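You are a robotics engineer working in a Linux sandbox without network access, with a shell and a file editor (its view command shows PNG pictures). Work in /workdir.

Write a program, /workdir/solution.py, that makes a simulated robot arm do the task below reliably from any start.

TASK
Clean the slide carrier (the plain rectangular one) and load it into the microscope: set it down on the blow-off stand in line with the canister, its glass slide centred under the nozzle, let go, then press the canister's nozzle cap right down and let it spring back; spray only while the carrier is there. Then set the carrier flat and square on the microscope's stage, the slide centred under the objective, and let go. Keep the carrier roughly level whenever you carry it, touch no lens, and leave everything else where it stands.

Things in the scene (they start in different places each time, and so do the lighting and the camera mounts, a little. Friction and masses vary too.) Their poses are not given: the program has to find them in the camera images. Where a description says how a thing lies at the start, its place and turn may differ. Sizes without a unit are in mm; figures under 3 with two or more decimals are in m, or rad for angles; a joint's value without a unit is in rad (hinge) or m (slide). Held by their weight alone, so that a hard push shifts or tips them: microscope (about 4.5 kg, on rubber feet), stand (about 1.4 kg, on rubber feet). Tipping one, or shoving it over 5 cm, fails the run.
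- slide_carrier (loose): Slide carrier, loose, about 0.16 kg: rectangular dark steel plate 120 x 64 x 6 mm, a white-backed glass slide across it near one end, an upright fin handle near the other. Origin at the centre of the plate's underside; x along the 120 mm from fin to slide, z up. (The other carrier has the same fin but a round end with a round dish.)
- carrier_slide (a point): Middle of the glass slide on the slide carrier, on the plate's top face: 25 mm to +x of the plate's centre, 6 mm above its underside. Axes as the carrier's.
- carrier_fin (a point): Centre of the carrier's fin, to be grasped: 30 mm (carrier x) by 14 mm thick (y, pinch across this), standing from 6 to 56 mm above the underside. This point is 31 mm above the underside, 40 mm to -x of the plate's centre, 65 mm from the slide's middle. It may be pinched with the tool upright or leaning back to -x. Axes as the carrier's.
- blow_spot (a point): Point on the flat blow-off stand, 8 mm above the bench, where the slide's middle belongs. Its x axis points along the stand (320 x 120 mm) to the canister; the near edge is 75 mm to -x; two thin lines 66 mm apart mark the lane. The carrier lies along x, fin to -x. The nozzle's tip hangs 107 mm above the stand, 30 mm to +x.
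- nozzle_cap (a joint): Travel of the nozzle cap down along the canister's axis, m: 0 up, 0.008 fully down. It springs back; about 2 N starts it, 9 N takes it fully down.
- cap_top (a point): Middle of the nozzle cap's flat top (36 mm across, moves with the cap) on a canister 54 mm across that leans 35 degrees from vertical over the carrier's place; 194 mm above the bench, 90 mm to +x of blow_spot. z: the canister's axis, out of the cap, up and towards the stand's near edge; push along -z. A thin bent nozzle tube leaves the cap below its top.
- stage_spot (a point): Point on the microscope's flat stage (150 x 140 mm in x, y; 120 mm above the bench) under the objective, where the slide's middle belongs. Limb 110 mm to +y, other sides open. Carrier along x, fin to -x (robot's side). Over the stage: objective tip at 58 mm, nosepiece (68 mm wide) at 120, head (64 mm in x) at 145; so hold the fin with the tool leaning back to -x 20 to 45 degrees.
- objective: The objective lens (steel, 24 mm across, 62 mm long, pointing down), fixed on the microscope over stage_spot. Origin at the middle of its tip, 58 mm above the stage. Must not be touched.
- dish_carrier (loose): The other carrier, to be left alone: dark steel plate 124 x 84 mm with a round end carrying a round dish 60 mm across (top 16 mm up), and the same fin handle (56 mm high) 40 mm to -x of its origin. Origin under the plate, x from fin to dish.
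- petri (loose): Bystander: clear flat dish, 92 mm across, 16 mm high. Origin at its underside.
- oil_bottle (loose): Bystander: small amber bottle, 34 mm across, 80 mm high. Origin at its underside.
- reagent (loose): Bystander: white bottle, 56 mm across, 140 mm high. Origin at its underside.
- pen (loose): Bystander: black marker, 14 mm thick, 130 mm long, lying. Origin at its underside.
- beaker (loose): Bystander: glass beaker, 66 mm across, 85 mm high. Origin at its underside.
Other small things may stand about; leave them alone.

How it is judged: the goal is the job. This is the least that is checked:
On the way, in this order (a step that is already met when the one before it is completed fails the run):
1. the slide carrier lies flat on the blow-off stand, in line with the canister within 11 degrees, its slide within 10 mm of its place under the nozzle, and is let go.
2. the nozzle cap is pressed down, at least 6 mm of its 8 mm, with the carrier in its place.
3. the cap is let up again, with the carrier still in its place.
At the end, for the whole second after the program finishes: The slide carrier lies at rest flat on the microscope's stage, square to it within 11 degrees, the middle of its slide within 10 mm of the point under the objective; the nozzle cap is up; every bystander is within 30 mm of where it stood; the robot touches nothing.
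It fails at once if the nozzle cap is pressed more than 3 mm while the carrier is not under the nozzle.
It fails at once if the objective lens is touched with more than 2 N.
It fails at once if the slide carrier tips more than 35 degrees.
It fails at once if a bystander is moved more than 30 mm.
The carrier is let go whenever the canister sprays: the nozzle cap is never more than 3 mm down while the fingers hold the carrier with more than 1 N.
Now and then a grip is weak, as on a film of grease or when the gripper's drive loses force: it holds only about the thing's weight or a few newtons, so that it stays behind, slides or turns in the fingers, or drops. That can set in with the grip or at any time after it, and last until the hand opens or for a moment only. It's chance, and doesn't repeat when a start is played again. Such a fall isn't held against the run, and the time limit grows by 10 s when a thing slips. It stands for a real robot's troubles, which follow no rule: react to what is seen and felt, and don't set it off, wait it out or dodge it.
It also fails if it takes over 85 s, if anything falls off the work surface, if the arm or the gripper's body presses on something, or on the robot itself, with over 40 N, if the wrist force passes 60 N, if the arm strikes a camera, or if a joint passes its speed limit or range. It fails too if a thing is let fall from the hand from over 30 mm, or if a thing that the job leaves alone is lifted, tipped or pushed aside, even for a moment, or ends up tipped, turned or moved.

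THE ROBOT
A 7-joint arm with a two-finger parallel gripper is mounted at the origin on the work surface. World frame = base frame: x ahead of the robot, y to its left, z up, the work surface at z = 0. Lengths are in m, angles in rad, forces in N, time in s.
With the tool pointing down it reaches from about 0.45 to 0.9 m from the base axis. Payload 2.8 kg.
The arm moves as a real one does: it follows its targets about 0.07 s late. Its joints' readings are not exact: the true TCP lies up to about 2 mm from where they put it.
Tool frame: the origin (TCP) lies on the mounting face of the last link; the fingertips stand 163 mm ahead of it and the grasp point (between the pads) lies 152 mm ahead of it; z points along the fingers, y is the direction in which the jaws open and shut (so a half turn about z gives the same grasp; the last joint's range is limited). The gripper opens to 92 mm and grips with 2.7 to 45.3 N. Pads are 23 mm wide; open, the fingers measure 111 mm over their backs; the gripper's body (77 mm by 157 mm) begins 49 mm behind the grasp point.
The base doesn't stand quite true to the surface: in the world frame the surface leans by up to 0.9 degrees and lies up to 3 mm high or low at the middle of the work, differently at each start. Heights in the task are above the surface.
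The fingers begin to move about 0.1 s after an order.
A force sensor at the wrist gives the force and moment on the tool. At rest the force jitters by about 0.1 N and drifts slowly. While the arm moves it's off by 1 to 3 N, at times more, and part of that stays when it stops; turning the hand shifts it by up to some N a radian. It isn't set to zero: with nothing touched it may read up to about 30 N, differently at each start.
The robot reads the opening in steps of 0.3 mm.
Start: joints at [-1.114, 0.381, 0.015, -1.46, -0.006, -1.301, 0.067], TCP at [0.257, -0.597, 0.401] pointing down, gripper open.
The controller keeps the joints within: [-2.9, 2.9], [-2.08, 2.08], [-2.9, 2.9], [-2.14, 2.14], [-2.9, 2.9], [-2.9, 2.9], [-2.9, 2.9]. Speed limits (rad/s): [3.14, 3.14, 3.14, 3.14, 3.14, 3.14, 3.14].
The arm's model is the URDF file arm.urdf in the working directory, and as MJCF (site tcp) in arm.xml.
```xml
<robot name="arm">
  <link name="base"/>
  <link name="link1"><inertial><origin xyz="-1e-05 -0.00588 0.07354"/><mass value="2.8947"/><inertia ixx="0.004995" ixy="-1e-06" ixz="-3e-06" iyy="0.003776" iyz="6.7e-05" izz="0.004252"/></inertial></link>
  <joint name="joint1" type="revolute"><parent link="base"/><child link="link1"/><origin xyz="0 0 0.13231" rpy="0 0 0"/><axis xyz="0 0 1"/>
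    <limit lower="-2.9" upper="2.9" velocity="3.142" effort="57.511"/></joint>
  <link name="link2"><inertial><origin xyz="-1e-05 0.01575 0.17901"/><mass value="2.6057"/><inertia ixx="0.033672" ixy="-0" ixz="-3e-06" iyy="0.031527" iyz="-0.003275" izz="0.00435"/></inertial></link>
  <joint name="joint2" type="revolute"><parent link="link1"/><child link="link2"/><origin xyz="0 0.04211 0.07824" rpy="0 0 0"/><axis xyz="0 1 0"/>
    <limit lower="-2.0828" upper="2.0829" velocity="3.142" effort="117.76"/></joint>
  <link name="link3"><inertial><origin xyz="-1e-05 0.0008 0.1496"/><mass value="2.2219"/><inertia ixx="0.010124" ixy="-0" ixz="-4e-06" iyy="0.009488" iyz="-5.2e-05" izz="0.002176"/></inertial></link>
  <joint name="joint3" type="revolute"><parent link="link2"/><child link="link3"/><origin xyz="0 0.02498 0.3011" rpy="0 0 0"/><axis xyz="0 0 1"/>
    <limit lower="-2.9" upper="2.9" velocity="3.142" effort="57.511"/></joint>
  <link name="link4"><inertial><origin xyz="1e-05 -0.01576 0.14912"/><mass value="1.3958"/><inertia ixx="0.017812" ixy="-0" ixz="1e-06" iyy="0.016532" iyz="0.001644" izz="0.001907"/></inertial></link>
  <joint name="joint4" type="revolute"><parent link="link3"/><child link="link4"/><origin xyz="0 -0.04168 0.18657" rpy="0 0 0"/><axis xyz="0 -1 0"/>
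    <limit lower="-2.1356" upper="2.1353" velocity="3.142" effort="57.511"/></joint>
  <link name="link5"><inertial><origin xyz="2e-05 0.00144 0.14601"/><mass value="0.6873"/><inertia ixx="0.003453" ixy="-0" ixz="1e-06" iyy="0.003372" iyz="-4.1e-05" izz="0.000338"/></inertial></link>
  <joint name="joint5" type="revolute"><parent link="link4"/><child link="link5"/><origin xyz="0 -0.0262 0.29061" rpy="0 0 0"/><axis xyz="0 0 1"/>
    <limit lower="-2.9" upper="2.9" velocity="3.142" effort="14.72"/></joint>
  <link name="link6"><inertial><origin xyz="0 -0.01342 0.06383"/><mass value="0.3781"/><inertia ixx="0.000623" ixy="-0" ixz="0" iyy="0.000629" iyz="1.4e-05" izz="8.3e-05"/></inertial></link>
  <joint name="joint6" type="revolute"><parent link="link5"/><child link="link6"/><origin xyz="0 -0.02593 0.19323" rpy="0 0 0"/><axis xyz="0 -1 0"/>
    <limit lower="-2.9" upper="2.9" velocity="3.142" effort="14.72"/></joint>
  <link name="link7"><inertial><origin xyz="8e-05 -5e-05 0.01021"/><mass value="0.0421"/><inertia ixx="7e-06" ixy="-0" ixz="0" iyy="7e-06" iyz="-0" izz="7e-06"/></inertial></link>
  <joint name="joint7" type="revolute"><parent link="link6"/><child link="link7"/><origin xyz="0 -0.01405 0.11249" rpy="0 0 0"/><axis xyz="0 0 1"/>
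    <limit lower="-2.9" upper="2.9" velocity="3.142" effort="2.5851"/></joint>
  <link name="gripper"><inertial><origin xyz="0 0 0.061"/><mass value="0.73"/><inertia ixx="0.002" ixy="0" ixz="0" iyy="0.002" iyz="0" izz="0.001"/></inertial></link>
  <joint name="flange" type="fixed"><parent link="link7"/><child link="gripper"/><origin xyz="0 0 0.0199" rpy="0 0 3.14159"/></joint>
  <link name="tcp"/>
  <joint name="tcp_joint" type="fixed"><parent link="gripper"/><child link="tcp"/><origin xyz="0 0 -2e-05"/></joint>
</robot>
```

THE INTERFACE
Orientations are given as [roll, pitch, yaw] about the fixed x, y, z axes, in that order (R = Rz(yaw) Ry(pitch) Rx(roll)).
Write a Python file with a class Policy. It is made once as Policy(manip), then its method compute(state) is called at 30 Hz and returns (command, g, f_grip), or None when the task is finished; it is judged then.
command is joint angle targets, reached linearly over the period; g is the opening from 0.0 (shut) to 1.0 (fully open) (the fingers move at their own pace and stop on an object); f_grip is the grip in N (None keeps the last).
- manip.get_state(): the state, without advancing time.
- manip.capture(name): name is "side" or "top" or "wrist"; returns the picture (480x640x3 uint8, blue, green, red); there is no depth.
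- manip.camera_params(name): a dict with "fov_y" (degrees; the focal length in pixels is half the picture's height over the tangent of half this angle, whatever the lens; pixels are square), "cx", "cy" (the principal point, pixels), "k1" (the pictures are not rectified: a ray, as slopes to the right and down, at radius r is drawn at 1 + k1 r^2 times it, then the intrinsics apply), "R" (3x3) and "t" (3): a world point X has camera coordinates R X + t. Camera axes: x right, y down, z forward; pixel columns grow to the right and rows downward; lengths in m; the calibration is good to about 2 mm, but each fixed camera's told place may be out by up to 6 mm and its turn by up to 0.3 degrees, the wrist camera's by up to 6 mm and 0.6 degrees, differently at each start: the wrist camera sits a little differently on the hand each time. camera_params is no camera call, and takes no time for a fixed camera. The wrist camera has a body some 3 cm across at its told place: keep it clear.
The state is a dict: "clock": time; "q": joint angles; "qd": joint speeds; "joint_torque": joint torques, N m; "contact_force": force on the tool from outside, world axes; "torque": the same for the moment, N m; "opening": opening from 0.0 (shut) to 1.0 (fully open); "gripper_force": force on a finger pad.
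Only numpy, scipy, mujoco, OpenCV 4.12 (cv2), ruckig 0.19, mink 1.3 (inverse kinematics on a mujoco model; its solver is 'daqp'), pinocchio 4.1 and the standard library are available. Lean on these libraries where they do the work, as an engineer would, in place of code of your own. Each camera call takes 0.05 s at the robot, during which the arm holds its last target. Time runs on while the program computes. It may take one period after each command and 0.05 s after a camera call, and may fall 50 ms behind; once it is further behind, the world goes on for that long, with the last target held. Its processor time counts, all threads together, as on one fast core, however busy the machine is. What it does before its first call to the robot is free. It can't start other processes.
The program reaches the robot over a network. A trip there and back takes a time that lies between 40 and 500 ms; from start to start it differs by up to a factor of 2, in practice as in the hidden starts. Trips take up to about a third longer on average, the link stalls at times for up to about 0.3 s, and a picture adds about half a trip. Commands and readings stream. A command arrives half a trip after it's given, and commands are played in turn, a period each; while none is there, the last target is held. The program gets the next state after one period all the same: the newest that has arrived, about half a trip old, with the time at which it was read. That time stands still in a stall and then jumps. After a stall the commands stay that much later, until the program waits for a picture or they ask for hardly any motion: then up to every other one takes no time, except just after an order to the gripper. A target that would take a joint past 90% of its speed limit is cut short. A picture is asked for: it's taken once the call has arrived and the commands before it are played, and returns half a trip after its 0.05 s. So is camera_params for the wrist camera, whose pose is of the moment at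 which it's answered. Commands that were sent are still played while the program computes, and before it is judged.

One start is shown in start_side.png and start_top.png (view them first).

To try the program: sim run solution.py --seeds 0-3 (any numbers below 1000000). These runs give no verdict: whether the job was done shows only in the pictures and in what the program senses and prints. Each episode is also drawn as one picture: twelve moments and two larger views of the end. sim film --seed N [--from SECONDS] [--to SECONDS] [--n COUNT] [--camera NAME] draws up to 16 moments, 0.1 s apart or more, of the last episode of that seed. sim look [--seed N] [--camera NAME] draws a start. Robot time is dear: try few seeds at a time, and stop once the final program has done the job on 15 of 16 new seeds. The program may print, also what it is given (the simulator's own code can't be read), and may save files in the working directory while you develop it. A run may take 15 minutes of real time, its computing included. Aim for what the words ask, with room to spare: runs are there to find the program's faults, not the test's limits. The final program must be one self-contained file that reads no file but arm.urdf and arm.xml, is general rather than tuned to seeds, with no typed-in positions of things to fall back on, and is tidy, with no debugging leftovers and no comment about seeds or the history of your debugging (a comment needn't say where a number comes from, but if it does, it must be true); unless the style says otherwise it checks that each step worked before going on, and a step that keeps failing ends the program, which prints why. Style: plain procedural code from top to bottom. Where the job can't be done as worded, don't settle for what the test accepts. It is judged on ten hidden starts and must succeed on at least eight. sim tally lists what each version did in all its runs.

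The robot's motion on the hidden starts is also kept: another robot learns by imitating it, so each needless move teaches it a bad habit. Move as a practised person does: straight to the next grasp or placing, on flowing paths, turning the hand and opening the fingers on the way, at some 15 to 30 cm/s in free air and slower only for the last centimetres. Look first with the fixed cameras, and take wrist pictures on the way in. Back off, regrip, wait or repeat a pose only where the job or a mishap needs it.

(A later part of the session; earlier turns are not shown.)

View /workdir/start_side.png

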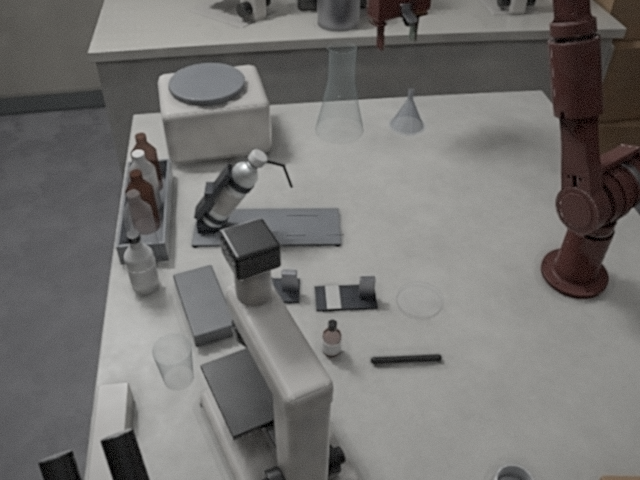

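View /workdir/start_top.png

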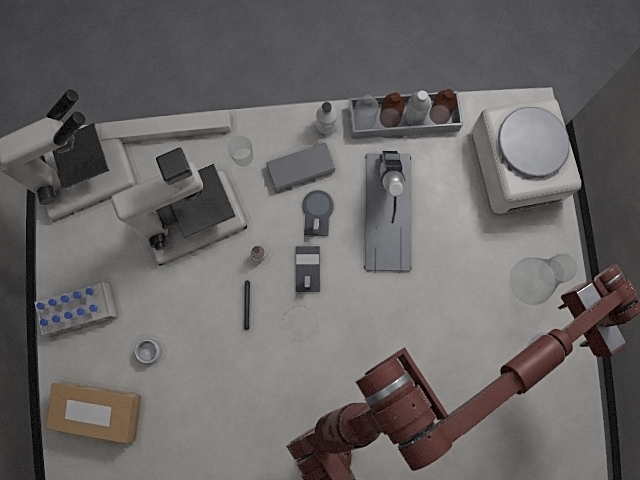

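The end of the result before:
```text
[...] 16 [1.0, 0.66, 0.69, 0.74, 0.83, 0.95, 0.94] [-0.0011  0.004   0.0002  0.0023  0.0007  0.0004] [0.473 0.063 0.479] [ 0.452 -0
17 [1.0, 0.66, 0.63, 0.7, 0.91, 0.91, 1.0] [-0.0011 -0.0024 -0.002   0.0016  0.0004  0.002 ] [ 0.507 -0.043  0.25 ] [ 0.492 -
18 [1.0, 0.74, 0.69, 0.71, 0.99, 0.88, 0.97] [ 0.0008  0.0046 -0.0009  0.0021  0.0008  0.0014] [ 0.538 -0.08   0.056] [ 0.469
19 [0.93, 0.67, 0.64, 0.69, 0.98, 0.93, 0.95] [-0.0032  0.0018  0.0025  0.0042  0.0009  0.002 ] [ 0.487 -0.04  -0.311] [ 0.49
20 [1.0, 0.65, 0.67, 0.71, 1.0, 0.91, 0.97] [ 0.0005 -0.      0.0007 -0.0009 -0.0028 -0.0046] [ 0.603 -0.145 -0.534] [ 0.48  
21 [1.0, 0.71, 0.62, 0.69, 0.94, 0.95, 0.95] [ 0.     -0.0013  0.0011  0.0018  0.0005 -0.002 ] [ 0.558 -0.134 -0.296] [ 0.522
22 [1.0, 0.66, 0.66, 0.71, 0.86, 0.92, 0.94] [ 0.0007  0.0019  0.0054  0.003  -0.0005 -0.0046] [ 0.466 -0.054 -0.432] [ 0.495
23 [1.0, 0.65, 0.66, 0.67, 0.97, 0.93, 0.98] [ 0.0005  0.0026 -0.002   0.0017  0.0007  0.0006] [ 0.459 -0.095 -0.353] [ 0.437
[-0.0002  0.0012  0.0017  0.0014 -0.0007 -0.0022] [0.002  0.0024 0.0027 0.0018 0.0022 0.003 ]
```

```bash
cd /workdir; cat > dev/mc.py <<'E'
"""Kinematic dry run of solution.py over random layouts, with an approximate collision model."""
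import sys,time,io,contextlib;sys.path.insert(0,'/workdir')
from u import *
import solution as S
x=open('/workdir/arm.xml').read()
def add(body,g):
    global x
    i=x.index('>',x.index(f'<body name="{body}"'))+1;x=x[:i]+g+x[i:]
add('link3','<geom name="a_upper" type="capsule" fromto="0 0 -.2 0 0 .187" size=".06"/>')
add('link4','<geom name="a_elbow" type="sphere" size=".085"/><geom name="a_fore" type="capsule" fromto="0 -.026 0 0 -.026 .484" size=".045"/>')
add('link6','<geom name="a_wrist" type="capsule" fromto="0 0 0 0 -.014 .1" size=".042"/>')
add('gripper','<geom name="h_body" type="box" pos="0 0 .056" size=".0385 .0785 .047"/><geom name="h_cam" type="sphere" pos=".0846 .0248 .0211" size=".017"/><geom name="h_fing" type="box" pos="0 0 .133" size=".0125 .03 .03"/>')
x=x.replace('</worldbody>','''<body name="stand" mocap="true"><geom name="s_tube1" type="capsule" fromto=".03 0 .107 .046 0 .161" size=".003"/><geom name="s_tube2" type="capsule" fromto=".08 0 .172 .046 0 .161" size=".003"/>
<geom name="s_cap" type="cylinder" fromto=".09 0 .186 .1015 0 .1696" size=".018"/><geom name="s_can" type="capsule" fromto=".121 0 .142 .21 0 .015" size=".029"/></body>
<body name="scope" mocap="true"><geom name="m_stage" type="box" pos="0 0 -.006" size=".075 .07 .006"/><geom name="m_base" type="box" pos="0 .04 -.105" size=".09 .135 .015"/><geom name="m_obj" type="cylinder" pos="0 0 .089" size=".012 .031"/><geom name="m_nose" type="cylinder" pos="0 0 .1325" size=".034 .0125"/>
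<geom name="m_head" type="box" pos="0 .065 .17" size=".032 .1 .025"/><geom name="m_cube" type="box" pos="0 0 .245" size=".03 .03 .05"/><geom name="m_limb" type="box" pos="0 .137 .03" size=".032 .027 .15"/></body>
<body name="car" mocap="true"><geom name="c_plate" type="box" pos=".037 0 -.042" size=".06 .032 .003"/><geom name="c_fin" type="box" pos="-.003 0 -.014" size=".015 .007 .025"/></body></worldbody>''')
m=mujoco.MjModel.from_xml_string(x);d=mujoco.MjData(m)
G={m.geom(i).name:i for i in range(m.ngeom)}
pairs=[(a,b) for a in G for b in G if a[0] in 'ahc' and b[0] in 'sm' and (a,b) not in(('h_fing','s_cap'),('h_fing','s_can'),('c_plate','m_stage'),('c_fin','m_stage'))]
def setm(i,T):
    d.mocap_pos[i]=T[:3,3];mujoco.mju_mat2Quat(d.mocap_quat[i],T[:3,:3].ravel().copy())
def layout(rng):
    while 1:
        st=rng.uniform([.40,-.38,-.37],[.525,-.155,.05]);sc=rng.uniform([.43,.18,-.06],[.645,.34,.48]);c=rng.uniform([.49,-.17,-.7],[.71,.16,.7])
        if np.hypot(*st[:2])<.46 or np.hypot(*sc[:2])<.49: continue
        C=S.apply(S.frame(*c[:2],rz=c[2]),[[a,b,0] for a in(-.06,0,.06) for b in(-.032,.032)])
        a=S.apply(np.linalg.inv(S.frame(*st[:2],rz=st[2])),C);b=S.apply(np.linalg.inv(S.frame(*sc[:2],rz=sc[2])),C)
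        if a[:,1].min()<.08 or np.any((b[:,1]>-.115)&(abs(b[:,0])<.11)): continue
        return c,st,sc
Q0=np.array([-1.114,0.381,0.015,-1.46,-0.006,-1.301,0.067])
def episode(c,st,sc,keep=None,drop=None):
    true={'car':S.frame(*c[:2],rz=c[2])@S.frame(*S.PINCH),'held':None}
    def start_scene():
        S.scene.x,S.scene.cov=np.zeros(48),np.eye(48);S.scene.middle,S.scene.hold=np.zeros(3),None
        S.believe('stand',[*st[:2],.008,0,0,st[2]],[1]*6);S.believe('scope',[*sc[:2],.12,0,0,sc[2]],[1]*6);see()
    def see(*a): S.believe_lying(true['car'],[1]*6)
    S.start_scene=start_scene;S.calibrate_wrist=S.survey=lambda:None;S.see_lying_carrier=S.find_lost_carrier=see;S.see_held_carrier=lambda t:None
    p=S.Policy(None);state=dict(q=Q0,opening=1.,gripper_force=0,contact_force=np.zeros(3),torque=np.zeros(3),clock=0)
    setm(0,S.frame(*st[:2],.008,rz=st[2]));setm(1,S.frame(*sc[:2],.12,rz=sc[2]));cap=S.apply(S.frame(*st[:2],.008,rz=st[2]),S.CAP)
    best={};Q=[];out=io.StringIO();n=0;P=[]
    with contextlib.redirect_stdout(out):
      while (r:=p.compute(state)) is not None:
        q,g,f=r;T=S.forward(q);gp=S.apply(T,[0,0,.152]);near=np.linalg.norm(gp-true['car'][:3,3])<.012
        o=state['opening']+np.clip(g-state['opening'],-.04,.04);F=np.zeros(3)
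        if near and o<=.152:
            o=.152
            if true['held'] is None: true['held']=np.linalg.inv(T)@true['car'];n+=1
        elif true['held'] is not None:
            true['held']=None;see();true['car']=S.where('carrier')
        if true['held'] is not None:
            true['car']=T@true['held'];pen=S.surface_under(true['car'])[1][2,3]+.045-true['car'][2,3];F[2]=10000*max(pen,0) if pen<.01 else 0
            if drop is not None and len(Q)*S.PERIOD>drop:
                drop=None;true['held']=None;h=S.scene.hold;x0=S.scene.x.copy();see();true['car']=S.where('carrier');S.scene.hold=h;S.scene.x=x0;o=0.
        tip=S.apply(T,[0,0,.163]);pen=(tip-cap)@T[:3,2]
        if np.linalg.norm(tip-cap)<.02 and pen>0: F=-T[:3,2]*(2+875*pen+10000*max(pen-.008,0))
        Q.append(q);P.append(gp);state=dict(q=q,opening=o,gripper_force=f*(true['held'] is not None),contact_force=F,torque=np.zeros(3),clock=len(Q)/30)
        if len(Q)%2==0:
            d.qpos[:]=q;setm(2,true['car']);mujoco.mj_kinematics(m,d)
            for a,b in pairs:
                if np.linalg.norm(d.geom_xpos[G[a]]-d.geom_xpos[G[b]])>m.geom_rbound[G[a]]+m.geom_rbound[G[b]]+.03: continue
                v=mujoco.mj_geomDistance(m,d,G[a],G[b],.03,None)
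                if v!=0 and v<best.get((a,b),(.03,))[0]: best[a,b]=(v,len(Q)/30)
    Q=np.array(Q) if len(Q)>3 else np.zeros((4,7))
    if keep is not None: keep.update(Q=Q,P=np.array(P))
    return out.getvalue().strip().split('\n')[-1],len(Q)/30,n,round(S.robot.pose[5]),np.abs(np.diff(Q,axis=0)).max()*30,np.abs(np.diff(Q,2,axis=0)).max()*900,np.abs(Q).max(0),best
if __name__=='__main__':
    rng=np.random.default_rng(int(sys.argv[2]) if len(sys.argv)>2 else 0);A=np.load('/workdir/data/coarse.npy');N=int(sys.argv[1])
    L=[tuple(a[:,1:4]) for a in A] if N==0 else [layout(rng) for _ in range(N)]
    W={};R=[]
    for i,l in enumerate(L):
        msg,T,n,spin,v,acc,qm,best=episode(*l,drop=rng.uniform(5,26) if len(sys.argv)>3 else None);R.append((T,n,spin>0,v,acc,msg=='done'))
        low={f'{a}-{b}':(round(x*1000),round(t,1)) for (a,b),(x,t) in best.items() if x<.009}
        for k,(x_,t) in best.items(): W.setdefault(k,[]).append(x_)
        if N==0 or low or msg!='done': print(i,np.round(np.ravel(l),2),msg,f'T={T:.1f} grasps={n} spin={spin} v={v:.1f} a={acc:.0f}',low)
    print('mean',np.mean(R,0),'max',np.max(R,0))
    print({f'{a}-{b}':round(min(v)*1000) for (a,b),v in W.items()})
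E
time python dev/mc.py 0
```

```text
0 [ 0.66  0.   -0.16  0.44 -0.38 -0.05  0.55  0.23 -0.05] stopped: the arm cannot reach [0.485 0.103 0.19 ] on its way T=13.5 grasps=2 spin=0 v=1.3 a=13 {'h_fing-s_tube2': (1, 11.7)}
1 [ 0.58 -0.12  0.1   0.44 -0.24 -0.16  0.49  0.24  0.47] stopped: the arm cannot reach [0.423 0.199 0.211] on its way T=19.9 grasps=3 spin=3 v=1.9 a=18 {'h_fing-s_tube2': (1, 9.9)}
2 [ 0.6  -0.11 -0.37  0.46 -0.33 -0.31  0.46  0.18  0.  ] stopped: the arm cannot reach [0.402 0.056 0.19 ] on its way T=13.7 grasps=2 spin=3 v=1.9 a=23 {'h_fing-s_tube2': (1, 10.1)}
3 [ 0.68 -0.09  0.    0.43 -0.19 -0.26  0.55  0.26  0.31] done T=20.3 grasps=3 spin=0 v=1.9 a=12 {'h_cam-s_tube1': (5, 13.4), 'h_cam-s_tube2': (5, 13.4), 'h_fing-s_tube2': (1, 11.1)}
4 [ 0.51  0.11  0.16  0.42 -0.33 -0.26  0.58  0.31  0.  ] done T=21.2 grasps=3 spin=0 v=1.6 a=9 {'h_fing-s_tube2': (1, 11.7)}
5 [ 0.57  0.13 -0.31  0.47 -0.17 -0.31  0.59  0.33  0.1 ] done T=20.9 grasps=3 spin=0 v=1.9 a=13 {'h_fing-s_tube2': (1, 11.5)}
6 [ 0.66 -0.09  0.26  0.48 -0.25 -0.21  0.52  0.28  0.16] done T=20.0 grasps=3 spin=0 v=1.6 a=10 {'h_fing-s_tube2': (1, 10.8)}
7 [ 0.52  0.08 -0.1   0.48 -0.16  0.    0.54  0.24  0.05] stopped: the arm cannot reach [0.484 0.099 0.191] on its way T=15.2 grasps=3 spin=0 v=1.8 a=11 {'h_body-m_stage': (3, 3.9), 'h_cam-s_tube1': (8, 13.9), 'h_cam-s_tube2': (8, 13.9), 'h_fing-s_tube2': (1, 11.1)}
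8 [ 0.67 -0.09 -0.37  0.48 -0.25 -0.21  0.58  0.32  0.37] done T=20.1 grasps=3 spin=0 v=1.6 a=10 {'h_fing-s_tube2': (1, 10.9)}
9 [ 0.7  -0.03 -0.68  0.48 -0.21  0.    0.49  0.22  0.37] stopped: the arm cannot reach [0.427 0.192 0.182] on its way T=20.6 grasps=3 spin=3 v=1.9 a=18 {'h_fing-s_tube2': (1, 11.0)}
10 [ 0.52  0.02 -0.37  0.5  -0.23  0.    0.49  0.28  0.  ] stopped: the arm cannot reach [ 0.48  -0.033  0.199] on its way T=14.9 grasps=3 spin=0 v=1.6 a=6 {'h_fing-s_tube2': (1, 10.9)}
11 [ 0.54  0.03  0.26  0.4  -0.27 -0.31  0.43  0.28 -0.05] stopped: the arm cannot reach [ 0.421 -0.104  0.2  ] on its way T=15.2 grasps=3 spin=0 v=1.8 a=11 {'h_cam-s_tube1': (9, 14.0), 'h_cam-s_tube2': (9, 14.0), 'h_fing-s_tube2': (1, 11.0)}
12 [ 0.54  0.05  0.31  0.47 -0.17 -0.31  0.5   0.27  0.05] stopped: the arm cannot reach [0.474 0.035 0.196] on its way T=15.1 grasps=3 spin=0 v=1.9 a=13 {'h_fing-s_tube2': (1, 10.7)}
13 [ 0.64  0.13  0.37  0.45 -0.23 -0.37  0.48  0.3   0.05] stopped: the arm cannot reach [ 0.469 -0.025  0.198] on its way T=16.0 grasps=3 spin=0 v=1.8 a=11 {'h_cam-s_tube1': (9, 14.8), 'h_cam-s_tube2': (9, 14.8), 'h_fing-s_tube2': (1, 11.8)}
14 [ 0.63  0.09 -0.26  0.42 -0.34 -0.05  0.6   0.3   0.42] done T=21.6 grasps=3 spin=0 v=1.5 a=6 {'h_fing-s_tube2': (1, 12.1)}
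15 [ 0.49  0.16  0.68  0.44 -0.34 -0.21  0.59  0.34  0.  ] done T=21.5 grasps=3 spin=0 v=1.6 a=6 {'h_fing-s_tube2': (1, 11.9)}
16 [ 0.51  0.08  0.47  0.45 -0.33  0.    0.61  0.26  0.16] done T=18.5 grasps=2 spin=0 v=1.3 a=13 {'h_fing-s_tube2': (1, 11.5)}
17 [ 0.54 -0.03  0.26  0.49 -0.2  -0.1   0.6   0.29  0.16] done T=19.4 grasps=3 spin=0 v=1.7 a=11 {'h_cam-s_tube1': (8, 13.2), 'h_cam-s_tube2': (8, 13.2), 'h_fing-s_tube2': (1, 10.3)}
18 [ 0.57 -0.08  0.    0.47 -0.33 -0.1   0.52  0.26  0.  ] stopped: the arm cannot reach [ 0.474 -0.095  0.199] on its way T=12.4 grasps=2 spin=0 v=1.4 a=13 {'h_fing-s_tube2': (1, 10.7)}
19 [ 0.52 -0.05 -0.31  0.5  -0.33 -0.16  0.57  0.26 -0.05] done T=17.7 grasps=2 spin=0 v=1.4 a=12 {'h_fing-s_tube2': (1, 10.7)}
20 [ 0.64 -0.16 -0.52  0.48 -0.36  0.05  0.47  0.29  0.26] stopped: the arm cannot reach [0.392 0.272 0.205] on its way T=18.5 grasps=2 spin=3 v=1.9 a=24 {'h_fing-s_tube2': (1, 10.2)}
21 [ 0.59 -0.15 -0.37  0.52 -0.29 -0.31  0.64  0.21  0.  ] done T=19.0 grasps=3 spin=0 v=1.7 a=6 {'h_fing-s_tube2': (1, 10.1)}
22 [ 0.5  -0.07 -0.42  0.49 -0.24  0.    0.55  0.28  0.37] done T=19.3 grasps=3 spin=0 v=1.7 a=6 {'h_fing-s_tube2': (1, 10.4)}
23 [ 0.49 -0.11 -0.37  0.43 -0.34 -0.26  0.54  0.29  0.05] done T=19.8 grasps=3 spin=0 v=1.6 a=8 {'h_fing-s_tube2': (1, 10.4)}
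mean [18.1     2.75    0.1667  1.6812 11.911   0.5417] max [21.5667  3.      1.      1.9241 24.339   1.    ]
{'c_plate-s_tube1': 18, 'h_cam-s_tube1': 5, 'h_cam-s_tube2': 5, 'h_fing-s_tube2': 1, 'h_fing-s_tube1': 18, 'h_body-s_cap': 11, 'h_body-s_tube2': 25, 'h_body-s_tube1': 22, 'h_body-s_can': 28, 'h_body-m_head': 17, 'h_body-m_nose': 10, 'h_fing-m_stage': 28, 'h_cam-s_cap': 22, 'h_cam-m_head': 14, 'h_cam-m_cube': 15, 'h_body-m_stage': 3, 'c_plate-m_base': 22, 'h_fing-m_base': 29}

real	0m9.666s
user	0m10.018s
sys	0m0.150s
```

```bash
cd /workdir; python - <<'E'
s=open('solution.py').read()
a=s.index('def wrist_distance');b=s.index('def past_canister')
s=s[:a]+'''def within_reach(pose):
    """The pose, moved away from the base if it is too near for the arm."""
    wrist = backed_off(pose, WRIST_BEHIND)[:2]
    for push in np.arange(0, 0.16, 0.008):
        pushed = np.r_[pose[:2] + push * wrist / np.linalg.norm(wrist), pose[2:]]
        if reachable(pushed, 0.025):
            return pushed
    return pose


def around_base(start, end):
    """Waypoints from start to end, bowed outwards where a straight line would come too near the base."""
    return [within_reach(pose) for pose in np.linspace(start, end, 6)[1:-1]] + [end]


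def room_from(box, pose):
    """How far the gripper's body and the wrist camera are from a box on the microscope."""
    points = apply(np.linalg.inv(where("scope")) @ tool_frame(pose), HAND[:, :3])
    return np.min(np.linalg.norm(points - np.clip(points, *box), axis=1) - HAND[:, 3])


def way_off_stage(rest):
    """Poses from just above the carrier's place on the stage to beside the stage, or None. Where a
    straight way would take the wrist too near the base, the hand turns to swing past the head."""
    raised = shifted(rest, ahead=-0.003, up=0.020)
    way, ahead, turn = [raised], 0.0, 0.0
    changes = sorted(((more, further) for more in np.radians(np.arange(0, 21, 4))
                      for further in np.arange(-0.012, 0.041, 0.004)), key=lambda c: 0.1 * c[0] + abs(c[1]))
    for left in np.arange(-0.025, -0.26, -0.025):
        for more, further in changes:
            pose = shifted(raised, ahead + further, left)
            pose[YAW] += turn + more
            if room_from(HEAD, pose) > 0.010 and reachable(pose):
                break
        else:
            return None
        way.append(pose)
        ahead, turn = ahead + further, turn + more
        if left + 0.097 * np.sin(turn) + 0.032 * np.cos(turn) < -0.088:
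            return way
    return None


'''+s[b:]
s=s.replace('''UPRIGHT_LEANS =''','''# The hand as balls [x, y, z, radius] in the tool's frame: the gripper body's edges and the wrist camera.
HAND = np.array([(x, y, z, 0.0) for x in (-0.0385, 0.0, 0.0385) for y in np.linspace(-0.0785, 0.0785, 9)
                 for z in (0.103, 0.088, 0.073, 0.050)] + [(0.085, 0.025, 0.021, 0.018)])
HEAD = (-0.033, -0.036, 0.120), (0.033, 0.170, 0.290)    # boxes from stage_spot
STAGE = (-0.075, -0.070, -0.120), (0.075, 0.070, 0.0)

UPRIGHT_LEANS =''')
a=s.index('def choose_holds');b=s.index('def fetch')
s=s[:a]+'''def lean_for_stand(leans, spin):
    """The first of these leans at which the arm reaches the fin of a carrier in its place on the stand."""
    for lean in np.radians(leans):
        if reachable(hand_at(where("stand"), PINCH_FROM_SPOT, lean, spin, NEAR_SWING)):
            return lean
    raise Failure("the stand is too near the base for the arm")


def plan_loading():
    """The hand's pose for setting the carrier on the stage; if possible, one that needs no regrip."""
    poses = []
    for hold in LOADING_HOLDS:
        for swing in np.arange(NEAR_SWING, 3.0, 0.16):
            rest = hand_at(where("scope"), PINCH_FROM_SPOT, *hold, swing)
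            if reachable(rest, 0.03) and way_off_stage(rest):
                if reachable(at_carrier(*hold, NEAR_SWING)):
                    return rest
                poses.append(rest)
                break
    if not poses:
        raise Failure("the arm cannot reach the stage with the hand leaning back")
    return poses[0]


'''+s[b:]
s=s.replace('UPRIGHT_LEANS = np.radians([5, 0, -5])\n','')
s=s.replace('''    beside = shifted(hand_for(where("scope"), loading[SWING]), left=-0.125, up=0.025)
    way = out_of_stand(robot.pose)
    yield from move(way[:-1] + around_base(way[-1], beside))
    see_held_carrier("scope")
    rest = hand_for(where("scope"), loading[SWING])
    yield from set_down([shifted(rest, left=-0.090, up=0.022), shifted(rest, up=0.020), rest], 0.16)
''','''    way_in = way_off_stage(loading)[::-1]
    way = out_of_stand(robot.pose)
    yield from move(way + around_base(way[-1], shifted(way_in[0], up=0.005)))
    see_held_carrier("scope")
    rest = hand_for(where("scope"), loading[SWING])
    yield from set_down([pose + rest - loading for pose in way_in[1:]] + [rest], 0.16)
''')
s=s.replace('''    return [np.r_[start[:3] + stand @ offset, start[3:]]
            for offset in ((0, 0, 0.045), (0.020, 0.060, 0.080), (0.050, 0.120, 0.150))]''','''    return [within_reach(np.r_[start[:3] + stand @ offset, start[3:]])
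            for offset in ((0, 0, 0.045), (0.015, 0.055, 0.080), (0.045, 0.115, 0.150))]''')
s=s.replace('''[pose for a, b in zip(corners, corners[1:]) for pose in around_base(a, b)][:-2] + [over]''','''[lifted] + [pose for a, b in zip(corners, corners[1:]) for pose in around_base(a, b)][:-1] + [over]''')
s=s.replace('''    upright, loading = choose_holds()

    yield from fetch(upright, 0.0)''','''
    yield from fetch(lean_for_stand([8, 4, 0, -4], 0.0) - np.radians(3), 0.0)''')
s=s.replace('''    way = yield from press_cap()
''','''    loading = plan_loading()
    way = yield from press_cap()
''')
s=s.replace("at_carrier(upright, loading[SPIN], NEAR_SWING)","at_carrier(lean_for_stand(range(30, -9, -3), loading[SPIN]), loading[SPIN], NEAR_SWING)")
s=s.replace("[shifted(robot.pose, up=0.008), shifted(rest, up=0.008), rest]","[shifted(robot.pose, up=0.014), shifted(rest, up=0.014), rest]")
open('solution.py','w').write(s)
E
sed -i "s/not in(('h_fing','s_cap'),/not in(('h_fing','s_tube2'),('h_fing','s_cap'),/" dev/mc.py
python dev/mc.py 0 & python dev/mc.py 100 >/tmp/o1; wait; cat /tmp/o1
```

```text
0 [ 0.66  0.   -0.16  0.44 -0.38 -0.05  0.55  0.23 -0.05] done T=18.8 grasps=2 spin=0 v=1.3 a=13 {}
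1 [ 0.58 -0.12  0.1   0.44 -0.24 -0.16  0.49  0.24  0.47] stopped: the arm cannot reach [0.422 0.198 0.211] on its way T=20.0 grasps=3 spin=3 v=1.9 a=20 {}
2 [ 0.6  -0.11 -0.37  0.46 -0.33 -0.31  0.46  0.18  0.  ] stopped: the arm cannot reach the stage with the hand leaning back T=7.3 grasps=1 spin=0 v=1.2 a=4 {}
3 [ 0.68 -0.09  0.    0.43 -0.19 -0.26  0.55  0.26  0.31] done T=20.4 grasps=3 spin=0 v=1.9 a=16 {}
4 [ 0.51  0.11  0.16  0.42 -0.33 -0.26  0.58  0.31  0.  ] done T=21.1 grasps=3 spin=0 v=1.5 a=13 {}
5 [ 0.57  0.13 -0.31  0.47 -0.17 -0.31  0.59  0.33  0.1 ] done T=21.0 grasps=3 spin=0 v=1.9 a=16 {}
6 [ 0.66 -0.09  0.26  0.48 -0.25 -0.21  0.52  0.28  0.16] done T=19.9 grasps=3 spin=0 v=1.7 a=14 {}
7 [ 0.52  0.08 -0.1   0.48 -0.16  0.    0.54  0.24  0.05] done T=20.1 grasps=3 spin=0 v=1.8 a=17 {'h_body-m_stage': (3, 3.9)}
8 [ 0.67 -0.09 -0.37  0.48 -0.25 -0.21  0.58  0.32  0.37] done T=19.1 grasps=2 spin=3 v=1.9 a=23 {}
9 [ 0.7  -0.03 -0.68  0.48 -0.21  0.    0.49  0.22  0.37] stopped: the arm cannot reach [0.426 0.192 0.182] on its way T=20.4 grasps=3 spin=3 v=1.9 a=23 {}
10 [ 0.52  0.02 -0.37  0.5  -0.23  0.    0.49  0.28  0.  ] done T=20.1 grasps=3 spin=0 v=1.9 a=13 {}
11 [ 0.54  0.03  0.26  0.4  -0.27 -0.31  0.43  0.28 -0.05] stopped: the arm cannot reach the stage with the hand leaning back T=7.7 grasps=1 spin=0 v=0.9 a=3 {}
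12 [ 0.54  0.05  0.31  0.47 -0.17 -0.31  0.5   0.27  0.05] done T=20.4 grasps=3 spin=0 v=2.0 a=16 {}
13 [ 0.64  0.13  0.37  0.45 -0.23 -0.37  0.48  0.3   0.05] done T=21.6 grasps=3 spin=0 v=1.9 a=16 {}
14 [ 0.63  0.09 -0.26  0.42 -0.34 -0.05  0.6   0.3   0.42] done T=20.7 grasps=2 spin=3 v=1.9 a=24 {}
15 [ 0.49  0.16  0.68  0.44 -0.34 -0.21  0.59  0.34  0.  ] done T=21.3 grasps=3 spin=0 v=1.2 a=11 {}
16 [ 0.51  0.08  0.47  0.45 -0.33  0.    0.61  0.26  0.16] done T=18.4 grasps=2 spin=0 v=1.3 a=13 {}
17 [ 0.54 -0.03  0.26  0.49 -0.2  -0.1   0.6   0.29  0.16] done T=19.3 grasps=3 spin=0 v=1.8 a=15 {}
18 [ 0.57 -0.08  0.    0.47 -0.33 -0.1   0.52  0.26  0.  ] done T=17.8 grasps=2 spin=0 v=1.9 a=13 {}
19 [ 0.52 -0.05 -0.31  0.5  -0.33 -0.16  0.57  0.26 -0.05] done T=17.7 grasps=2 spin=0 v=1.4 a=12 {}
20 [ 0.64 -0.16 -0.52  0.48 -0.36  0.05  0.47  0.29  0.26] done T=19.2 grasps=2 spin=3 v=1.9 a=24 {}
21 [ 0.59 -0.15 -0.37  0.52 -0.29 -0.31  0.64  0.21  0.  ] done T=18.1 grasps=2 spin=3 v=1.9 a=23 {}
22 [ 0.5  -0.07 -0.42  0.49 -0.24  0.    0.55  0.28  0.37] done T=18.4 grasps=2 spin=3 v=1.9 a=25 {}
23 [ 0.49 -0.11 -0.37  0.43 -0.34 -0.26  0.54  0.29  0.05] done T=18.8 grasps=2 spin=3 v=1.9 a=24 {}
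mean [18.6472  2.4167  0.3333  1.7144 16.2134  0.8333] max [21.6333  3.      1.      1.9572 24.7394  1.    ]
{'c_plate-s_tube1': 17, 'h_cam-s_tube1': 11, 'h_cam-s_tube2': 11, 'h_body-m_head': 13, 'h_body-m_nose': 12, 'h_cam-m_cube': 16, 'h_cam-m_head': 14, 'h_fing-m_stage': 28, 'h_fing-s_tube1': 20, 'h_body-s_cap': 11, 'h_body-s_tube2': 27, 'h_body-s_tube1': 25, 'h_body-s_can': 28, 'h_body-m_stage': 3, 'c_plate-m_base': 22, 'h_fing-m_base': 29, 'h_fing-m_obj': 27}
0 [ 0.62  0.07  0.06  0.48 -0.32 -0.35  0.43  0.31  0.43] stopped: the arm cannot reach [0.368 0.279 0.19 ] on its way T=19.4 grasps=2 spin=3 v=1.9 a=23 {}
1 [ 0.63 -0.04  0.7   0.44 -0.28 -0.36  0.46  0.29  0.29] stopped: the arm cannot reach [0.387 0.266 0.19 ] on its way T=20.6 grasps=3 spin=3 v=1.9 a=23 {}
3 [ 0.54  0.12 -0.62  0.51 -0.33 -0.11  0.45  0.31  0.37] stopped: the arm cannot reach [0.374 0.285 0.208] on its way T=19.8 grasps=2 spin=3 v=1.9 a=23 {}
7 [ 0.7  -0.13  0.32  0.46 -0.26 -0.04  0.52  0.3   0.32] stopped: the arm cannot reach [0.452 0.275 0.187] on its way T=18.5 grasps=2 spin=3 v=1.9 a=25 {}
12 [ 0.68 -0.   -0.22  0.46 -0.16 -0.04  0.5   0.22  0.41] stopped: the arm cannot reach [0.428 0.193 0.196] on its way T=20.7 grasps=3 spin=3 v=1.9 a=20 {}
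16 [ 0.62  0.03  0.65  0.52 -0.25 -0.24  0.47  0.29  0.05] stopped: the arm cannot reach the stage with the hand leaning back T=7.6 grasps=1 spin=0 v=1.0 a=3 {}
17 [ 0.65 -0.14 -0.15  0.41 -0.27 -0.06  0.47  0.24 -0.03] stopped: the arm cannot reach the stage with the hand leaning back T=7.7 grasps=1 spin=0 v=1.3 a=7 {}
21 [ 0.51 -0.04 -0.7   0.44 -0.2  -0.28  0.51  0.25  0.23] stopped: the arm cannot reach [0.436 0.23  0.193] on its way T=20.3 grasps=3 spin=3 v=1.9 a=21 {}
24 [ 0.58  0.02 -0.53  0.47 -0.36 -0.21  0.45  0.26  0.17] stopped: the arm cannot reach [0.366 0.242 0.211] on its way T=19.3 grasps=2 spin=3 v=1.9 a=24 {}
27 [ 0.6   0.13 -0.58  0.42 -0.22 -0.25  0.47  0.32  0.24] done T=21.6 grasps=3 spin=0 v=1.9 a=16 {'h_cam-s_tube1': (9, 15.1), 'h_cam-s_tube2': (9, 15.1)}
31 [ 0.62 -0.11  0.67  0.5  -0.25 -0.17  0.49  0.19 -0.05] stopped: the arm cannot reach [0.408 0.195 0.203] on its way T=17.6 grasps=2 spin=3 v=1.9 a=23 {}
36 [ 0.65  0.15  0.1   0.52 -0.32 -0.02  0.47  0.27  0.46] stopped: the arm cannot reach [0.407 0.244 0.177] on its way T=19.8 grasps=2 spin=3 v=1.9 a=23 {}
38 [ 0.54  0.06  0.27  0.49 -0.25 -0.06  0.54  0.25  0.09] stopped: the arm cannot reach [0.465 0.246 0.203] on its way T=18.4 grasps=2 spin=3 v=1.9 a=24 {}
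40 [ 0.5   0.09  0.45  0.46 -0.2  -0.28  0.45  0.27  0.04] stopped: the arm cannot reach the stage with the hand leaning back T=7.6 grasps=1 spin=0 v=1.0 a=3 {}
41 [ 0.57  0.04  0.25  0.45 -0.31 -0.25  0.51  0.27  0.23] stopped: the arm cannot reach [0.429 0.254 0.211] on its way T=18.8 grasps=2 spin=3 v=1.9 a=24 {}
42 [ 0.61  0.03  0.16  0.47 -0.29 -0.11  0.56  0.23  0.1 ] stopped: the arm cannot reach [0.481 0.226 0.201] on its way T=18.7 grasps=2 spin=3 v=1.9 a=25 {}
51 [ 0.53 -0.03 -0.17  0.48 -0.23 -0.12  0.45  0.29 -0.06] stopped: the arm cannot reach the stage with the hand leaning back T=7.2 grasps=1 spin=0 v=1.4 a=5 {}
53 [ 0.61 -0.02 -0.39  0.43 -0.17 -0.36  0.47  0.22  0.34] stopped: the arm cannot reach [0.394 0.192 0.209] on its way T=20.6 grasps=3 spin=3 v=1.9 a=25 {}
57 [ 0.54  0.07 -0.03  0.4  -0.23 -0.28  0.55  0.31  0.12] done T=20.9 grasps=3 spin=0 v=1.9 a=17 {'h_cam-s_tube1': (7, 14.5), 'h_cam-s_tube2': (7, 14.5)}
61 [ 0.68 -0.13  0.02  0.42 -0.24 -0.26  0.51  0.21  0.35] stopped: the arm cannot reach [0.441 0.181 0.2  ] on its way T=20.6 grasps=3 spin=3 v=1.9 a=21 {}
66 [ 0.63 -0.01 -0.44  0.4  -0.24 -0.24  0.57  0.22  0.05] done T=20.7 grasps=3 spin=0 v=1.9 a=16 {'h_cam-s_tube1': (6, 14.5), 'h_cam-s_tube2': (6, 14.5)}
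67 [ 0.67  0.08 -0.36  0.51 -0.18 -0.14  0.58  0.25  0.37] done T=20.3 grasps=3 spin=0 v=1.8 a=15 {'h_body-m_stage': (8, 4.3)}
68 [ 0.57  0.07  0.29  0.4  -0.23 -0.2   0.62  0.32  0.23] done T=20.9 grasps=3 spin=0 v=1.9 a=15 {'h_cam-s_tube1': (6, 14.5), 'h_cam-s_tube2': (6, 14.5)}
71 [ 0.61 -0.05 -0.06  0.44 -0.16 -0.1   0.63  0.23  0.17] done T=20.1 grasps=3 spin=0 v=1.9 a=17 {'h_body-s_cap': (4, 2.5), 'h_cam-s_tube1': (7, 14.1), 'h_cam-s_tube2': (7, 14.1)}
75 [ 0.65  0.01  0.45  0.46 -0.23 -0.21  0.44  0.33  0.22] stopped: the arm cannot reach [0.362 0.316 0.209] on its way T=20.9 grasps=3 spin=3 v=1.9 a=21 {}
81 [ 0.68 -0.   -0.17  0.42 -0.35 -0.15  0.55  0.26  0.27] stopped: the arm cannot reach [0.476 0.242 0.208] on its way T=19.5 grasps=2 spin=3 v=1.9 a=25 {}
83 [ 0.6  -0.01 -0.36  0.49 -0.25 -0.09  0.53  0.2   0.1 ] stopped: the arm cannot reach [0.448 0.189 0.211] on its way T=18.1 grasps=2 spin=3 v=1.9 a=24 {}
89 [ 0.64  0.16  0.28  0.49 -0.21 -0.2   0.46  0.31  0.13] stopped: the arm cannot reach [0.376 0.3   0.211] on its way T=21.3 grasps=3 spin=3 v=1.9 a=22 {}
90 [ 0.5  -0.13  0.47  0.51 -0.38 -0.12  0.45  0.32  0.46] stopped: the arm cannot reach [0.389 0.289 0.182] on its way T=18.1 grasps=2 spin=3 v=1.9 a=23 {}
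92 [ 0.56  0.    0.21  0.42 -0.27 -0.31  0.5   0.24  0.32] stopped: the arm cannot reach [0.427 0.217 0.192] on its way T=20.6 grasps=3 spin=3 v=1.9 a=20 {}
93 [ 0.63  0.03 -0.66  0.5  -0.31 -0.35  0.48  0.27  0.41] stopped: the arm cannot reach [0.409 0.235 0.206] on its way T=19.1 grasps=2 spin=3 v=1.9 a=23 {}
97 [ 0.62 -0.14  0.13  0.42 -0.22 -0.37  0.6   0.18  0.27] done T=19.8 grasps=3 spin=0 v=1.9 a=16 {'h_body-s_cap': (7, 2.3)}
99 [ 0.68 -0.06  0.23  0.41 -0.28 -0.24  0.43  0.26  0.14] stopped: the arm cannot reach [0.351 0.251 0.211] on its way T=21.3 grasps=3 spin=3 v=1.9 a=20 {}
mean [19.079   2.42    0.4     1.742  17.2784  0.74  ] max [21.8667  3.      1.      1.9629 25.9681  1.    ]
{'c_plate-s_tube1': 16, 'h_cam-s_tube1': 6, 'h_cam-s_tube2': 6, 'h_body-m_head': 15, 'h_body-m_nose': 10, 'h_fing-m_stage': 28, 'h_fing-m_obj': 28, 'h_cam-m_cube': 16, 'h_cam-m_head': 14, 'h_fing-s_tube1': 17, 'h_body-s_cap': 4, 'h_body-s_can': 10, 'h_body-s_tube1': 15, 'h_body-s_tube2': 14, 'h_body-m_stage': 8, 'h_cam-s_cap': 23, 'a_fore-m_cube': 29}
```

```bash
cd /workdir; sed -i 's/^JOINT_LIMITS = .*/JOINT_LIMITS = np.array([2.88, 2.05, 2.88, 2.125, 2.88, 2.88, 2.88])/; s/np.abs(q) > JOINT_LIMITS + 0.02/np.abs(q) > JOINT_LIMITS/' solution.py
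cat > dev/f.py <<'E'
import sys;sys.path.insert(0,'/workdir')
from u import *
import solution as S
S.scene.x,S.scene.cov=np.zeros(48),np.eye(48);S.scene.middle,S.scene.hold=np.zeros(3),None
for sc in [(.469,.181,0),(.435,.28,-.03),(.47,.24,-.03),(.45,.27,.04),(.45,.29,-.06),(.44,.23,-.05),(.46,.185,.4),(.44,.23,.3)]:
    S.believe('scope',[*sc[:2],.12,0,0,sc[2]],[1]*6);print(sc)
    for lean,spin in((33,0),(31,0),(21,np.pi)):
        o=[]
        for sw in np.arange(2.1,3.4,.2):
            p=S.hand_at(S.where('scope'),S.PINCH_FROM_SPOT,np.radians(lean),spin,sw)
            g=np.array([np.arctan2(p[1],p[0])+.5*sw,.4*sw,-.6*sw,-1.9,.4*sw,-1,spin-.5]);q=S.inverse(p,g)
            w=S.way_off_stage(p) if S.reachable(p) else None
            o.append('none' if q is None else f'{q[3]:.3f}/{q[6]:.2f}/'+('-' if w is None else f'{np.degrees(w[-1][3]-p[3]):.0f}'))
        print('  ',lean,round(S.room_from(S.HEAD,p)*1000),*o)
E
python dev/f.py
```

```text
(0.469, 0.181, 0)
   33 11 -2.229/0.33/- -2.204/0.01/- -2.190/-0.21/- -2.184/-0.36/- -2.182/-0.46/- -2.182/-0.53/- -2.185/-0.57/-
   31 6 -2.206/0.28/- -2.184/-0.01/- -2.171/-0.22/- -2.165/-0.36/- -2.163/-0.45/- -2.163/-0.52/- -2.166/-0.57/-
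   21 16 -2.095/3.22/- -2.082/3.04/- -2.074/2.89/- -2.069/2.78/12 -2.067/2.69/12 -2.067/2.62/12 -2.069/2.57/12
(0.435, 0.28, -0.03)
   33 11 -2.135/0.67/- -2.115/0.43/- -2.101/0.23/- -2.092/0.08/- -2.088/-0.04/- -2.086/-0.12/- -2.087/-0.19/-
   31 6 -2.116/0.61/- -2.097/0.39/- -2.084/0.20/- -2.076/0.06/- -2.072/-0.05/- -2.071/-0.13/- -2.072/-0.19/-
   21 16 -2.021/3.53/- -2.009/3.37/- -2.000/3.24/- -1.994/3.13/- -1.991/3.03/- -1.991/2.96/- -1.992/2.90/-
(0.47, 0.24, -0.03)
   33 11 -2.141/0.45/- -2.121/0.21/- -2.108/0.02/- -2.101/-0.12/- -2.098/-0.22/- -2.098/-0.29/- -2.100/-0.35/-
   31 6 -2.120/0.40/- -2.102/0.18/- -2.091/0.00/- -2.084/-0.13/- -2.081/-0.23/- -2.081/-0.30/- -2.083/-0.35/-
   21 16 -2.019/3.36/- -2.008/3.21/- -1.999/3.08/- -1.995/2.97/- -1.992/2.89/- -1.992/2.82/0 -1.994/2.77/0
(0.45, 0.27, 0.04)
   33 11 -2.148/0.46/- -2.127/0.21/- -2.115/0.02/- -2.108/-0.12/- -2.104/-0.22/- -2.104/-0.30/- -2.106/-0.35/-
   31 6 -2.127/0.41/- -2.109/0.18/- -2.097/0.00/- -2.090/-0.13/- -2.087/-0.23/- -2.087/-0.30/- -2.089/-0.35/-
   21 16 -2.026/3.37/- -2.014/3.21/- -2.006/3.08/- -2.001/2.97/- -1.999/2.89/- -1.998/2.82/0 -2.000/2.76/0
(0.45, 0.29, -0.06)
   33 11 -2.086/0.66/- -2.067/0.44/- -2.054/0.26/- -2.046/0.12/- -2.042/0.01/- -2.040/-0.07/- -2.041/-0.13/-
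   31 6 -2.067/0.60/- -2.050/0.40/- -2.038/0.23/- -2.030/0.10/- -2.026/-0.01/- -2.025/-0.08/- -2.026/-0.14/-
   21 16 -1.975/3.54/- -1.964/3.39/- -1.955/3.27/- -1.950/3.16/- -1.947/3.08/- -1.946/3.01/- -1.948/2.95/-
(0.44, 0.23, -0.05)
   33 11 -2.204/0.66/- -2.180/0.36/- -2.164/0.14/- -2.155/-0.03/- -2.151/-0.15/- -2.149/-0.24/- -2.151/-0.30/-
   31 6 -2.183/0.59/- -2.161/0.32/- -2.147/0.12/- -2.138/-0.04/- -2.134/-0.16/- -2.133/-0.24/- -2.135/-0.31/-
   21 16 -2.081/3.49/- -2.068/3.30/- -2.058/3.15/- -2.052/3.03/- -2.050/2.94/- -2.049/2.86/- -2.051/2.80/-
(0.46, 0.185, 0.4)
   33 11 -2.266/-0.54/- -2.244/-0.87/- -2.238/-1.02/- -2.237/-1.10/- -2.238/-1.15/- -2.240/-1.18/- -2.244/-1.20/-
   31 6 -2.242/-0.55/- -2.223/-0.84/- -2.217/-0.98/- -2.216/-1.07/- -2.216/-1.13/- -2.218/-1.16/- -2.222/-1.19/-
   21 16 -2.128/2.57/- -2.117/2.40/- -2.111/2.28/- -2.109/2.18/- -2.108/2.11/- -2.109/2.06/- -2.112/2.02/-
(0.44, 0.23, 0.3)
   33 11 -2.270/-0.01/- -2.241/-0.40/- -2.231/-0.60/- -2.227/-0.73/- -2.226/-0.80/- -2.228/-0.85/- -2.231/-0.89/-
   31 6 -2.245/-0.06/- -2.220/-0.40/- -2.210/-0.59/- -2.206/-0.71/- -2.205/-0.79/- -2.207/-0.84/- -2.210/-0.88/-
   21 16 -2.126/2.93/- -2.114/2.74/- -2.106/2.60/- -2.102/2.49/4 -2.101/2.41/4 -2.102/2.35/4 -2.104/2.30/4
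```

```bash
cd /workdir; cat > dev/f2.py <<'E'
import sys;sys.path.insert(0,'/workdir')
from u import *
import solution as S
S.scene.x,S.scene.cov=np.zeros(48),np.eye(48);S.scene.middle,S.scene.hold=np.zeros(3),None
sc=(.45,.29,-.06);S.believe('scope',[*sc[:2],.12,0,0,sc[2]],[1]*6);sw=2.7
p=S.hand_at(S.where('scope'),S.PINCH_FROM_SPOT,np.radians(33),0,sw)
for left in np.arange(0,-.2,-.025):
    o=[]
    for turn in range(0,61,10):
        ok=[]
        for a in np.arange(-.02,.1,.004):
            u=S.shifted(p,a,left,.02);u[3]+=np.radians(turn)
            if S.room_from(S.HEAD,u)>.01 and S.reachable(u): ok.append(round(a*1000))
        o.append((ok[0],ok[-1]) if ok else None)
    print(round(left,3),o)
E
python dev/f2.py
```

```text
0.0 [(-20, 0), (-20, -4), (-8, -8), None, None, None, None]
-0.025 [(-20, 4), (0, 0), None, None, None, None, None]
-0.05 [(4, 12), None, None, None, None, None, None]
-0.075 [None, None, None, None, None, (44, 52), (28, 68)]
-0.1 [None, None, None, None, (64, 64), (52, 80), (32, 96)]
-0.125 [(68, 96), (80, 96), (84, 96), (80, 96), (72, 96), (60, 96), (40, 96)]
-0.15 [(80, 96), (92, 96), (92, 96), (88, 96), (80, 96), (64, 96), (44, 96)]
-0.175 [(92, 96), None, None, (96, 96), (84, 96), (64, 96), (44, 96)]
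```

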